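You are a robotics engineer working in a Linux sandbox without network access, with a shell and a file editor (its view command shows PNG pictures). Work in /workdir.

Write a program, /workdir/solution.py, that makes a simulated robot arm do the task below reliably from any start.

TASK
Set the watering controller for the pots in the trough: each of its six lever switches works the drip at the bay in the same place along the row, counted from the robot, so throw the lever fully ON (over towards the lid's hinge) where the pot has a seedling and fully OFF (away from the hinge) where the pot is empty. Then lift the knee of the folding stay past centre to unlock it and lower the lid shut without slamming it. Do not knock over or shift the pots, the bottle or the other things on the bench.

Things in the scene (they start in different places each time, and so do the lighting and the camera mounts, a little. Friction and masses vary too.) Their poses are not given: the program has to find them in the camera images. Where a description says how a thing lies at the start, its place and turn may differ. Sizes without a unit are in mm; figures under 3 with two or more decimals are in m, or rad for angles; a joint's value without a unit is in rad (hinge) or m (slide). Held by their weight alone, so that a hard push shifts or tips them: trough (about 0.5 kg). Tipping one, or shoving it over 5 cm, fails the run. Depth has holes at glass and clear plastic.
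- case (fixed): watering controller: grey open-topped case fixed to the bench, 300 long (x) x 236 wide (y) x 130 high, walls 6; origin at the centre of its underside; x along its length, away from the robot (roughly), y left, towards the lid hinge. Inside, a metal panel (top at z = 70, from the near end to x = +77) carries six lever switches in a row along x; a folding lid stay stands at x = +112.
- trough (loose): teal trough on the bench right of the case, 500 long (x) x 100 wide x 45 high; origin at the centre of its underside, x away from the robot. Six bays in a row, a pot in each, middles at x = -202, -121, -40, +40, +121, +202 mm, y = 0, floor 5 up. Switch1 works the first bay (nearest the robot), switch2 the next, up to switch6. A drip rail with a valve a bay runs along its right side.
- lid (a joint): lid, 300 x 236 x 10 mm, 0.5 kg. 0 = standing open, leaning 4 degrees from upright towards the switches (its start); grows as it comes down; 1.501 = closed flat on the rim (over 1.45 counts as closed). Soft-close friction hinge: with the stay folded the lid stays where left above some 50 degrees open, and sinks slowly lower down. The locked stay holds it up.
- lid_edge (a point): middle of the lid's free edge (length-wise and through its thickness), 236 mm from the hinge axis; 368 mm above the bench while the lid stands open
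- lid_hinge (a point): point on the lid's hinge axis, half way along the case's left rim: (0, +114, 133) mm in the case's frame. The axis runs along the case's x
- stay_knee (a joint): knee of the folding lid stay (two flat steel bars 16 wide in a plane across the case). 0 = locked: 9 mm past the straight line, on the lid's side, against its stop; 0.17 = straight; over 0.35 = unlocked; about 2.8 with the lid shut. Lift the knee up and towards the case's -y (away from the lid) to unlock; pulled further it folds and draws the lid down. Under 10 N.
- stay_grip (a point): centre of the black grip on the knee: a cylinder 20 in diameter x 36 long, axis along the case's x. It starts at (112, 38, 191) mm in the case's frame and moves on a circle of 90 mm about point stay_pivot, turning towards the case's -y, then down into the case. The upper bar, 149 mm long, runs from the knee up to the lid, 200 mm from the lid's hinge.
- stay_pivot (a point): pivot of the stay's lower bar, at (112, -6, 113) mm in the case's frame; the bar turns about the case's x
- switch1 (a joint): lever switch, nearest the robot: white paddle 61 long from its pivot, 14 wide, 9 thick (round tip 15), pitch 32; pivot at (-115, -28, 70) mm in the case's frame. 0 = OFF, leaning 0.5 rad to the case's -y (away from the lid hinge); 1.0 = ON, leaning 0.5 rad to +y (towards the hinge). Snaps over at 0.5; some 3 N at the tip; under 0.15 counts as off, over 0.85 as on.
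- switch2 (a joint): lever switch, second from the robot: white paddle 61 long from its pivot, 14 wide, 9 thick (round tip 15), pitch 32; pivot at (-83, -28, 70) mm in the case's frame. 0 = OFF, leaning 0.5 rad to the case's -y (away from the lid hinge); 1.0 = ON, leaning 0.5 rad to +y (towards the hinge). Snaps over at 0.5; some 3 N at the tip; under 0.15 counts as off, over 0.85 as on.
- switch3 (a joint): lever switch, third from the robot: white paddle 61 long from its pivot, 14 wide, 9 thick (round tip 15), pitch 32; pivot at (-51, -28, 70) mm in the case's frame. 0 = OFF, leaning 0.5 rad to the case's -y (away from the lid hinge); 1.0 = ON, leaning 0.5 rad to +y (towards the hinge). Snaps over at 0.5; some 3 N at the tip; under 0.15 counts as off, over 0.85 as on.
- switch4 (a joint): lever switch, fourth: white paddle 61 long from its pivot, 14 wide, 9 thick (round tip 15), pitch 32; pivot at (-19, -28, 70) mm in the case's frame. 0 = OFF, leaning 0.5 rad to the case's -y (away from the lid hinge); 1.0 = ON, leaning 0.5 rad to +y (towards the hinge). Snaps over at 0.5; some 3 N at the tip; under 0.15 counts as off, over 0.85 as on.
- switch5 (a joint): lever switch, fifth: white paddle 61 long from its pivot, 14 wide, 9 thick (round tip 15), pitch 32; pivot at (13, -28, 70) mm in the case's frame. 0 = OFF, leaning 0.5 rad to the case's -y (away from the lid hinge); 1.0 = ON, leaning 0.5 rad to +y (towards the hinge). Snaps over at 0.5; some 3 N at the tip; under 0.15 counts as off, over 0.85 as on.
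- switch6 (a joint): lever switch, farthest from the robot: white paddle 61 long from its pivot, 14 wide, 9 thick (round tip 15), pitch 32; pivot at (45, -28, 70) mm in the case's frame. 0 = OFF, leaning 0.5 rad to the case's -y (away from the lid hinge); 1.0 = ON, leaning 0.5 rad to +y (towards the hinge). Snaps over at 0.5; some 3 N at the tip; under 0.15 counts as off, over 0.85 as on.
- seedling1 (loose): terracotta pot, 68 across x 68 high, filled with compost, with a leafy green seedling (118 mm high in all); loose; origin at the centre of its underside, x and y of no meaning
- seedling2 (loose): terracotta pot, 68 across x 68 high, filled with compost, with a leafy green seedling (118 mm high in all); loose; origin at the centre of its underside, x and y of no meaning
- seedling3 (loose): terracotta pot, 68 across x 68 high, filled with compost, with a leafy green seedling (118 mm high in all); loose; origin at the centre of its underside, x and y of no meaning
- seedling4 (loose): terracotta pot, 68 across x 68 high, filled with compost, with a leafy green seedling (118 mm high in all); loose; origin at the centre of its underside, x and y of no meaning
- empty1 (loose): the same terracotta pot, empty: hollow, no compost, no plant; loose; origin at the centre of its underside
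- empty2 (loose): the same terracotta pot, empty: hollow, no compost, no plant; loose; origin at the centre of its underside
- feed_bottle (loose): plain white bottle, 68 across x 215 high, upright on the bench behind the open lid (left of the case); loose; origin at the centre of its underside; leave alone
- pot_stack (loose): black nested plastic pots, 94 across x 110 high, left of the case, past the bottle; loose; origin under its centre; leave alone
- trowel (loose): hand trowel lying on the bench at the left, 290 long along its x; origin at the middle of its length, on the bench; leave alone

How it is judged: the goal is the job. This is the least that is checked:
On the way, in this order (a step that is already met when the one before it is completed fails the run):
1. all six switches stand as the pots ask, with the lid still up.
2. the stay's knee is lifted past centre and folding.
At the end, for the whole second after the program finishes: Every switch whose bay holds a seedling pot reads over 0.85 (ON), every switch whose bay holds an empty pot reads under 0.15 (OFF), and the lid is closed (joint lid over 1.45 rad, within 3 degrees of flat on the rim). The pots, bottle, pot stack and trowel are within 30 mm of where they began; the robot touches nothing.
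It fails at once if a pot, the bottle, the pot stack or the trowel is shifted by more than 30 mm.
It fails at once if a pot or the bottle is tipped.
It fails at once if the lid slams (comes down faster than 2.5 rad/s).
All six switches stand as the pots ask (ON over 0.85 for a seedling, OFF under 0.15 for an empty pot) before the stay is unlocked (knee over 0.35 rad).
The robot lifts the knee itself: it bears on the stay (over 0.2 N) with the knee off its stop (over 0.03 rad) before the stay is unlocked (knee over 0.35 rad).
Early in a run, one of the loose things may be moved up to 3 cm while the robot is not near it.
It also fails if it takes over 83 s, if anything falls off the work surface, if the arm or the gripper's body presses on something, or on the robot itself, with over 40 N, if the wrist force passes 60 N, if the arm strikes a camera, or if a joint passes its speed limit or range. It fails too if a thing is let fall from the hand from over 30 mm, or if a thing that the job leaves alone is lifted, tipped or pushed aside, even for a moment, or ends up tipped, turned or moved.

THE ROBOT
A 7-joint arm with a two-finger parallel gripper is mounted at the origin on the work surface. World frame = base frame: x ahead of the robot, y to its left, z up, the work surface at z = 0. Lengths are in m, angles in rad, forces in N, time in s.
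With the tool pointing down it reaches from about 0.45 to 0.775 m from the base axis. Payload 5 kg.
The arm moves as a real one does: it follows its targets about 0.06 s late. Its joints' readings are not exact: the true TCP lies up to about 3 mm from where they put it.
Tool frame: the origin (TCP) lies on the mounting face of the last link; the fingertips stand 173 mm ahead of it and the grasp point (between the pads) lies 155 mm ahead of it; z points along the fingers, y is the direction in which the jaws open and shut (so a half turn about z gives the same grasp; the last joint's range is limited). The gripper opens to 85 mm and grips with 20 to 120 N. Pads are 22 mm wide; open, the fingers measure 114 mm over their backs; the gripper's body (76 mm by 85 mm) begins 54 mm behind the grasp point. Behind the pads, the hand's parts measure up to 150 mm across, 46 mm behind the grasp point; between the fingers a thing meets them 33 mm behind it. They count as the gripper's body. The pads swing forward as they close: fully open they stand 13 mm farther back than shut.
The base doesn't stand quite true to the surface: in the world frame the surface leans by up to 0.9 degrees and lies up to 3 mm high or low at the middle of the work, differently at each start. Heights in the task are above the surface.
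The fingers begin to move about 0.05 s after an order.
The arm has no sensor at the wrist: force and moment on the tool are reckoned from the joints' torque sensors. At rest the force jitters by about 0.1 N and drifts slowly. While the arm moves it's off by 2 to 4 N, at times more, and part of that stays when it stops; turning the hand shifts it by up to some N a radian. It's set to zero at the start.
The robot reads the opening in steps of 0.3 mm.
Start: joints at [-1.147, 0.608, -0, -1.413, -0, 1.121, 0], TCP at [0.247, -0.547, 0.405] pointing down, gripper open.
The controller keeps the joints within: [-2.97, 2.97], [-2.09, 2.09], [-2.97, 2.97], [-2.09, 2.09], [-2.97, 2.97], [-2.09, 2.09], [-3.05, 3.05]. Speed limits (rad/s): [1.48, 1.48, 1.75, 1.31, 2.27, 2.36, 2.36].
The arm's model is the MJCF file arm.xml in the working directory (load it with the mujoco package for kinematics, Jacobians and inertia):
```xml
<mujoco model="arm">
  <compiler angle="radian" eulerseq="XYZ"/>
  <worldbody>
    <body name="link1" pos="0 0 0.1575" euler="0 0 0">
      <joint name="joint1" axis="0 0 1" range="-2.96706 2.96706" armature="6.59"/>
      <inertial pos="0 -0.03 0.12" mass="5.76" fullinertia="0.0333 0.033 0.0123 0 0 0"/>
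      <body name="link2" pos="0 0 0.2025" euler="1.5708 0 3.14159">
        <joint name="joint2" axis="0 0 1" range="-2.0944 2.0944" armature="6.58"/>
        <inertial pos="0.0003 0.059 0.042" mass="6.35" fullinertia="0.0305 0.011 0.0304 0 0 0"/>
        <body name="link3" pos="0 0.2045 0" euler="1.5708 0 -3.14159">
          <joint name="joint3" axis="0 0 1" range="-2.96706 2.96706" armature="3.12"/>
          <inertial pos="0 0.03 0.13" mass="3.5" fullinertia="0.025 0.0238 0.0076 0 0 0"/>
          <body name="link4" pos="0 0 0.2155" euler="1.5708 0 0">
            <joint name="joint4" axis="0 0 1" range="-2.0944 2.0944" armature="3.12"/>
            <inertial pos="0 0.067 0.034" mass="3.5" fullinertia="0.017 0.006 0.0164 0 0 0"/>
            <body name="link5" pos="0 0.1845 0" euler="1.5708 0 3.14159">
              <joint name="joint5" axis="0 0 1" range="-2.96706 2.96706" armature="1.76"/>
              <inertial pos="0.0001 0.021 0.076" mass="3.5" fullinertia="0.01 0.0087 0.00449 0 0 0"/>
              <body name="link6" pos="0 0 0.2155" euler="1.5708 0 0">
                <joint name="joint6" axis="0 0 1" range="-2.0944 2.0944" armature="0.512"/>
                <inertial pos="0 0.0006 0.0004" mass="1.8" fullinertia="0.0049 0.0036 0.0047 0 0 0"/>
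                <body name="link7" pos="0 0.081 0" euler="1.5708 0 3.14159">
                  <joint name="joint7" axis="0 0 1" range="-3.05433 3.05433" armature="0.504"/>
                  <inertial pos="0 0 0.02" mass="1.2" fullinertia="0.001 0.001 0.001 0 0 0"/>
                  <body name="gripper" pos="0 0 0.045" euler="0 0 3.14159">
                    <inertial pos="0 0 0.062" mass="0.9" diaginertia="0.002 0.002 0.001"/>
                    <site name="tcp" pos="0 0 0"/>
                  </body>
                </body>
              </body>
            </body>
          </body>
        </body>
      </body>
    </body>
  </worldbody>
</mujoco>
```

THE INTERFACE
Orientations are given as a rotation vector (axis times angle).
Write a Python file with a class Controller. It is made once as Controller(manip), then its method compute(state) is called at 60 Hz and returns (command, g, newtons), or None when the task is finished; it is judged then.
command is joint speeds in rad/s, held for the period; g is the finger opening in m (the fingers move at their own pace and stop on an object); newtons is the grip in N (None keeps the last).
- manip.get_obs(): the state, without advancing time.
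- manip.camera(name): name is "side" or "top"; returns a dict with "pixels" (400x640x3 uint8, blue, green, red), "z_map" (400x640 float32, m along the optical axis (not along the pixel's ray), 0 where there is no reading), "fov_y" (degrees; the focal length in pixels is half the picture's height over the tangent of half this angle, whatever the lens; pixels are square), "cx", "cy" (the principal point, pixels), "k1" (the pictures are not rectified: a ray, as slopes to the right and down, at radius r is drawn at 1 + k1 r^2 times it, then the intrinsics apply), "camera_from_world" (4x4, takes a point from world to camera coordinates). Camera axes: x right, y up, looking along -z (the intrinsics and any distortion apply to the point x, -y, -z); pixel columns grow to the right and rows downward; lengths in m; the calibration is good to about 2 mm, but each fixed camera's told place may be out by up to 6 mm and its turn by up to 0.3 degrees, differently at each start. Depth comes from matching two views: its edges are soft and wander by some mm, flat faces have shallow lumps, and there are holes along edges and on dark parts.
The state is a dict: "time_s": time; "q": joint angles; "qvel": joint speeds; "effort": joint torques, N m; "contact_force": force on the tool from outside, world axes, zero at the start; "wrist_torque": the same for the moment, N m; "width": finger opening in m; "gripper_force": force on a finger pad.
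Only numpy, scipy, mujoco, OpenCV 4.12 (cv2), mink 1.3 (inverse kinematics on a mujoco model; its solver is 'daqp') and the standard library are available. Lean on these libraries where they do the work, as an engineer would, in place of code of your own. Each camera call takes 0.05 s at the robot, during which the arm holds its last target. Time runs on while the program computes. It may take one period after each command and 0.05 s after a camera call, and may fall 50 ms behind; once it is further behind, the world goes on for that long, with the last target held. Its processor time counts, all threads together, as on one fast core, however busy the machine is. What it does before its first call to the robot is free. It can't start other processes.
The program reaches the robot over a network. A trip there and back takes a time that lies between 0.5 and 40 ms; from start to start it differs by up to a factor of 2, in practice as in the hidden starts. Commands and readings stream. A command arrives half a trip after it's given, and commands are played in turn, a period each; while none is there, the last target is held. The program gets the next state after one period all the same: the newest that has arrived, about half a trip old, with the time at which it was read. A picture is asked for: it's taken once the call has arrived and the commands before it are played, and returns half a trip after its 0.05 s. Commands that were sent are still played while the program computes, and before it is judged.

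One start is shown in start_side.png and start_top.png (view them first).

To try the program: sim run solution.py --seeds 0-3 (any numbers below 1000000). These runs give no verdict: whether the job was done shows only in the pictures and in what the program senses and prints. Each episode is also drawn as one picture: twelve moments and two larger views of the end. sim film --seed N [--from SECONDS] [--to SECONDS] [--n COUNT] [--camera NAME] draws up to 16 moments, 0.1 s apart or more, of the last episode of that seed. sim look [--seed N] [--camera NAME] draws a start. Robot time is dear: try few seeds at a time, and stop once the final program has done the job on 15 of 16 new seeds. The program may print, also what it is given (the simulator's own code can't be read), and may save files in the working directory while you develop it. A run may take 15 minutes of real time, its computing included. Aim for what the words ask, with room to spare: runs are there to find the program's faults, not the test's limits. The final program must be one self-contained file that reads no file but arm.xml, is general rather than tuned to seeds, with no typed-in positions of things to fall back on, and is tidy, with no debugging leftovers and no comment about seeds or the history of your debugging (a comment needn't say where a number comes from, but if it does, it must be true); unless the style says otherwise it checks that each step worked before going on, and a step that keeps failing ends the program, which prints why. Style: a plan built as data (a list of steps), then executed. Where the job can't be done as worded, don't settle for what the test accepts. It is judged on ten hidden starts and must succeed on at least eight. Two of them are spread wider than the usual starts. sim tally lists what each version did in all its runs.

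View /workdir/start_side.png

View /workdir/start_top.png

```bash
cd /workdir; ls -la; sim --help; sim run --help; sim look --help; nproc; python -c "import matplotlib; print(matplotlib.__version__)"
```

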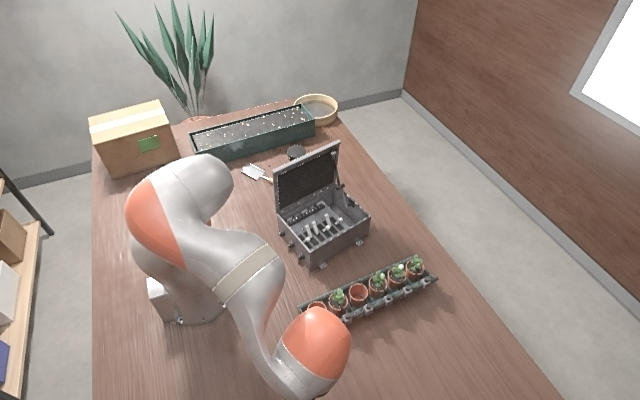

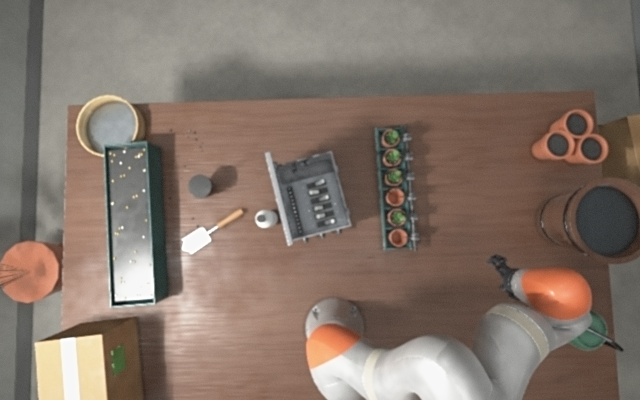

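```text
total 660
drwxr-xr-x  3 agent agent   4096 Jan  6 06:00 .
drwxr-xr-x 23 root  root    4096 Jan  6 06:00 ..
-rw-r--r--  1 agent agent   2242 Jan  1  1970 arm.xml
drwxr-xr-x  2 agent agent   4096 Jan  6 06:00 pics
-rw-r--r--  1 agent agent 329513 Jan  1  1970 start_side.png
-rw-r--r--  1 agent agent 324447 Jan  1  1970 start_top.png
usage: sim [-h] {run,look,film,tally} ...

positional arguments:
  {run,look,film,tally}

options:
  -h, --help            show this help message and exit
usage: sim run [-h] [--seeds SEEDS] [--film] program

positional arguments:
  program

options:
  -h, --help     show this help message and exit
  --seeds SEEDS
  --film
usage: sim look [-h] [--seed SEED] [--camera CAMERA]

options:
  -h, --help       show this help message and exit
  --seed SEED
  --camera CAMERA
4
Traceback (most recent call last):
  File "<string>", line 1, in <module>
    import matplotlib; print(matplotlib.__version__)
    ^^^^^^^^^^^^^^^^^
ModuleNotFoundError: No module named 'matplotlib'
```

```bash
cd /workdir; mkdir -p dev data; cat > dev/cap.py <<'E'
import numpy as np, pickle, time, os
class Controller:
    def __init__(s, m):
        s.m=m
    def compute(s, st):
        d={'side':[s.m.camera('side') for _ in range(4)],'top':[s.m.camera('top') for _ in range(4)],'st':st}
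        n=len(os.listdir('/workdir/data'))
        pickle.dump(d,open(f'/workdir/data/c{n}.pkl','wb'))
        print(n,st)
        for c in ('side','top'):
            print({k:v for k,v in d[c][0].items() if k not in('pixels','z_map')})
        return None
E
time sim run dev/cap.py --seeds 0-1; ls data pics
```

```text
seed 0: ran (1.71 s)
  peaks (forces smoothed over 0.04 s; joint_speed as a share of its limit): {'wrist_N': 0.02, 'joint_speed': 0.0}
  printed:
    1 {'time_s': 0.0, 'q': array([-1.14700172e+00,  6.07799275e-01,  3.21349232e-06, -1.41319901e+00,
           -9.11935830e-08,  1.12059483e+00,  3.15036531e-06]), 'qvel': array([-0.00272838, -0.00089236, -0.00213286,  0.00011316,  0.0012661 ,
            0.00395067,  0.00037651]), 'effort': array([-1.85996785e-01, -5.80306910e+01, -5.03835456e-01,  2.40230190e+01,
           -6.33507403e-01, -2.68346977e-02,  1.56690872e-02]), 'contact_force': array([0., 0., 0.]), 'wrist_torque': array([-0.00448017, -0.00289794, -0.00673888]), 'gripper_force': 0.0, 'width': 0.085412}
    {'fov_y': 57.69987564609242, 'cx': 322.4279942504532, 'cy': 201.15522296828954, 'k1': -0.02572663837577887, 'camera_from_world': array([[ 9.10323831e-01, -4.13895407e-01,  1.05635129e-03,
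            -4.68270547e-01],
           [ 2.99110375e-01,  6.59624788e-01,  6.89512960e-01,
            -3.41238797e-01],
           [-2.86083043e-01, -6.27364114e-01,  7.24272574e-01,
            -1.31719394e+00],
           [ 0.00000000e+00,  0.00000000e+00,  0.00000000e+00,
             1.00000000e+00]])}
    {'fov_y': 62.92996359155307, 'cx': 317.06484611779314, 'cy': 196.96668480744307, 'k1': -0.004542319619257597, 'camera_from_world': array([[-0.00735079, -0.99995361, -0.0062246 ,  0.04789179],
           [ 0.99648385, -0.00784455,  0.08341704, -0.55032545],
           [-0.08346199, -0.00558953,  0.99649528, -1.31782174],
           [ 0.        ,  0.        ,  0.        ,  1.        ]])}
seed 1: ran (1.77 s, 0.07 s of it while the program computed)
  peaks (forces smoothed over 0.04 s; joint_speed as a share of its limit): {'wrist_N': 0.04, 'joint_speed': 0.0}
  printed:
    0 {'time_s': 0.0, 'q': array([-1.14699966e+00,  6.07801094e-01,  3.89110257e-07, -1.41320092e+00,
            4.42341189e-07,  1.12060018e+00, -8.24771819e-07]), 'qvel': array([-0.00221062, -0.00034212,  0.00283613,  0.00133845,  0.00220768,
            0.0015022 ,  0.00113172]), 'effort': array([ 6.83169302e-01, -5.81294707e+01, -8.39111010e-02,  2.39933356e+01,
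           -5.80294371e-01, -1.05169960e-02,  1.54187290e-02]), 'contact_force': array([0., 0., 0.]), 'wrist_torque': array([ 0.00665   , -0.01521489,  0.00450148]), 'gripper_force': 0.0, 'width': 0.085412}
    {'fov_y': 57.69987564609242, 'cx': 322.4279942504532, 'cy': 201.15522296828954, 'k1': -0.02572663837577887, 'camera_from_world': array([[ 0.89861723, -0.4377036 , -0.03004395, -0.4494941 ],
           [ 0.3424106 ,  0.65686763,  0.6717737 , -0.36639764],
           [-0.27430286, -0.61395478,  0.74014692, -1.32538806],
           [ 0.        ,  0.        ,  0.        ,  1.        ]])}
    {'fov_y': 62.92996359155307, 'cx': 317.06484611779314, 'cy': 196.96668480744307, 'k1': -0.004542319619257597, 'camera_from_world': array([[-2.01417908e-02, -9.99796007e-01, -1.50060911e-03,
             7.01424391e-02],
           [ 9.96508539e-01, -2.01971526e-02,  8.10111518e-02,
            -5.47008072e-01],
           [-8.10249341e-02,  1.36339872e-04,  9.96712065e-01,
            -1.33893911e+00],
           [ 0.00000000e+00,  0.00000000e+00,  0.00000000e+00,
             1.00000000e+00]])}
2 run
data:
c0.pkl
c1.pkl

pics:

real	0m16.918s
user	0m0.053s
sys	0m0.011s
```

```bash
cd /workdir; mv data/c1.pkl data/s0.pkl; mv data/c0.pkl data/s1.pkl; cat > dev/cap.py <<'E'
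import numpy as np, pickle, time, os
class Controller:
    def __init__(s, m):
        s.m=m
    def compute(s, st):
        d={'side':[s.m.camera('side') for _ in range(4)],'top':[s.m.camera('top') for _ in range(4)],'st':st}
        n=os.urandom(3).hex()
        pickle.dump(d,open(f'/workdir/data/c{n}.pkl','wb'))
        print('file',n)
        return None
E
sim run dev/cap.py --seeds 2-7 > dev/log; awk '/^seed/{s=$2; sub(":","",s)} /file/{print "mv data/c"$2".pkl data/s"s".pkl"}' dev/log | sh; ls data
cat > dev/v.py <<'E'
import pickle,numpy as np,cv2
rows=[]
for i in range(8):
    d=pickle.load(open(f'data/s{i}.pkl','rb'))
    rows.append(cv2.resize(d['top'][0]['pixels'][90:290,170:470],None,fx=1.6,fy=1.6))
cv2.imwrite('dev/a.png',np.vstack([np.hstack(rows[:4]),np.hstack(rows[4:])]))
d=pickle.load(open(f'data/s0.pkl','rb'))
o=[]
for c,(y,x) in (('top',(115,245)),('side',(135,260))):
    im=d[c][0]['pixels'][y:y+190,x:x+190]; z=d[c][0]['z_map'][y:y+190,x:x+190]
    lo,hi=np.percentile(z[z>0],[0.5,99])
    zc=cv2.applyColorMap(np.clip((z-lo)/(hi-lo)*255,0,255).astype(np.uint8),cv2.COLORMAP_TURBO); zc[z==0]=0
    o.append(cv2.resize(np.hstack([im,zc]),None,fx=4,fy=4,interpolation=cv2.INTER_NEAREST))
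    a,b=d[c][0]['z_map'],d[c][1]['z_map'];m=(a>0)&(b>0);print(np.percentile(abs(a-b)[m],[50,90]),m.mean())
cv2.imwrite('dev/b.png',np.vstack(o))
E
python dev/v.py
```

View /workdir/dev/a.png

View /workdir/dev/b.png

```text
s0.pkl
s1.pkl
s2.pkl
s3.pkl
s4.pkl
s5.pkl
s6.pkl
s7.pkl
[0.00319219 0.01018147] 0.968859375
[0.0043664  0.01622348] 0.95401953125
```

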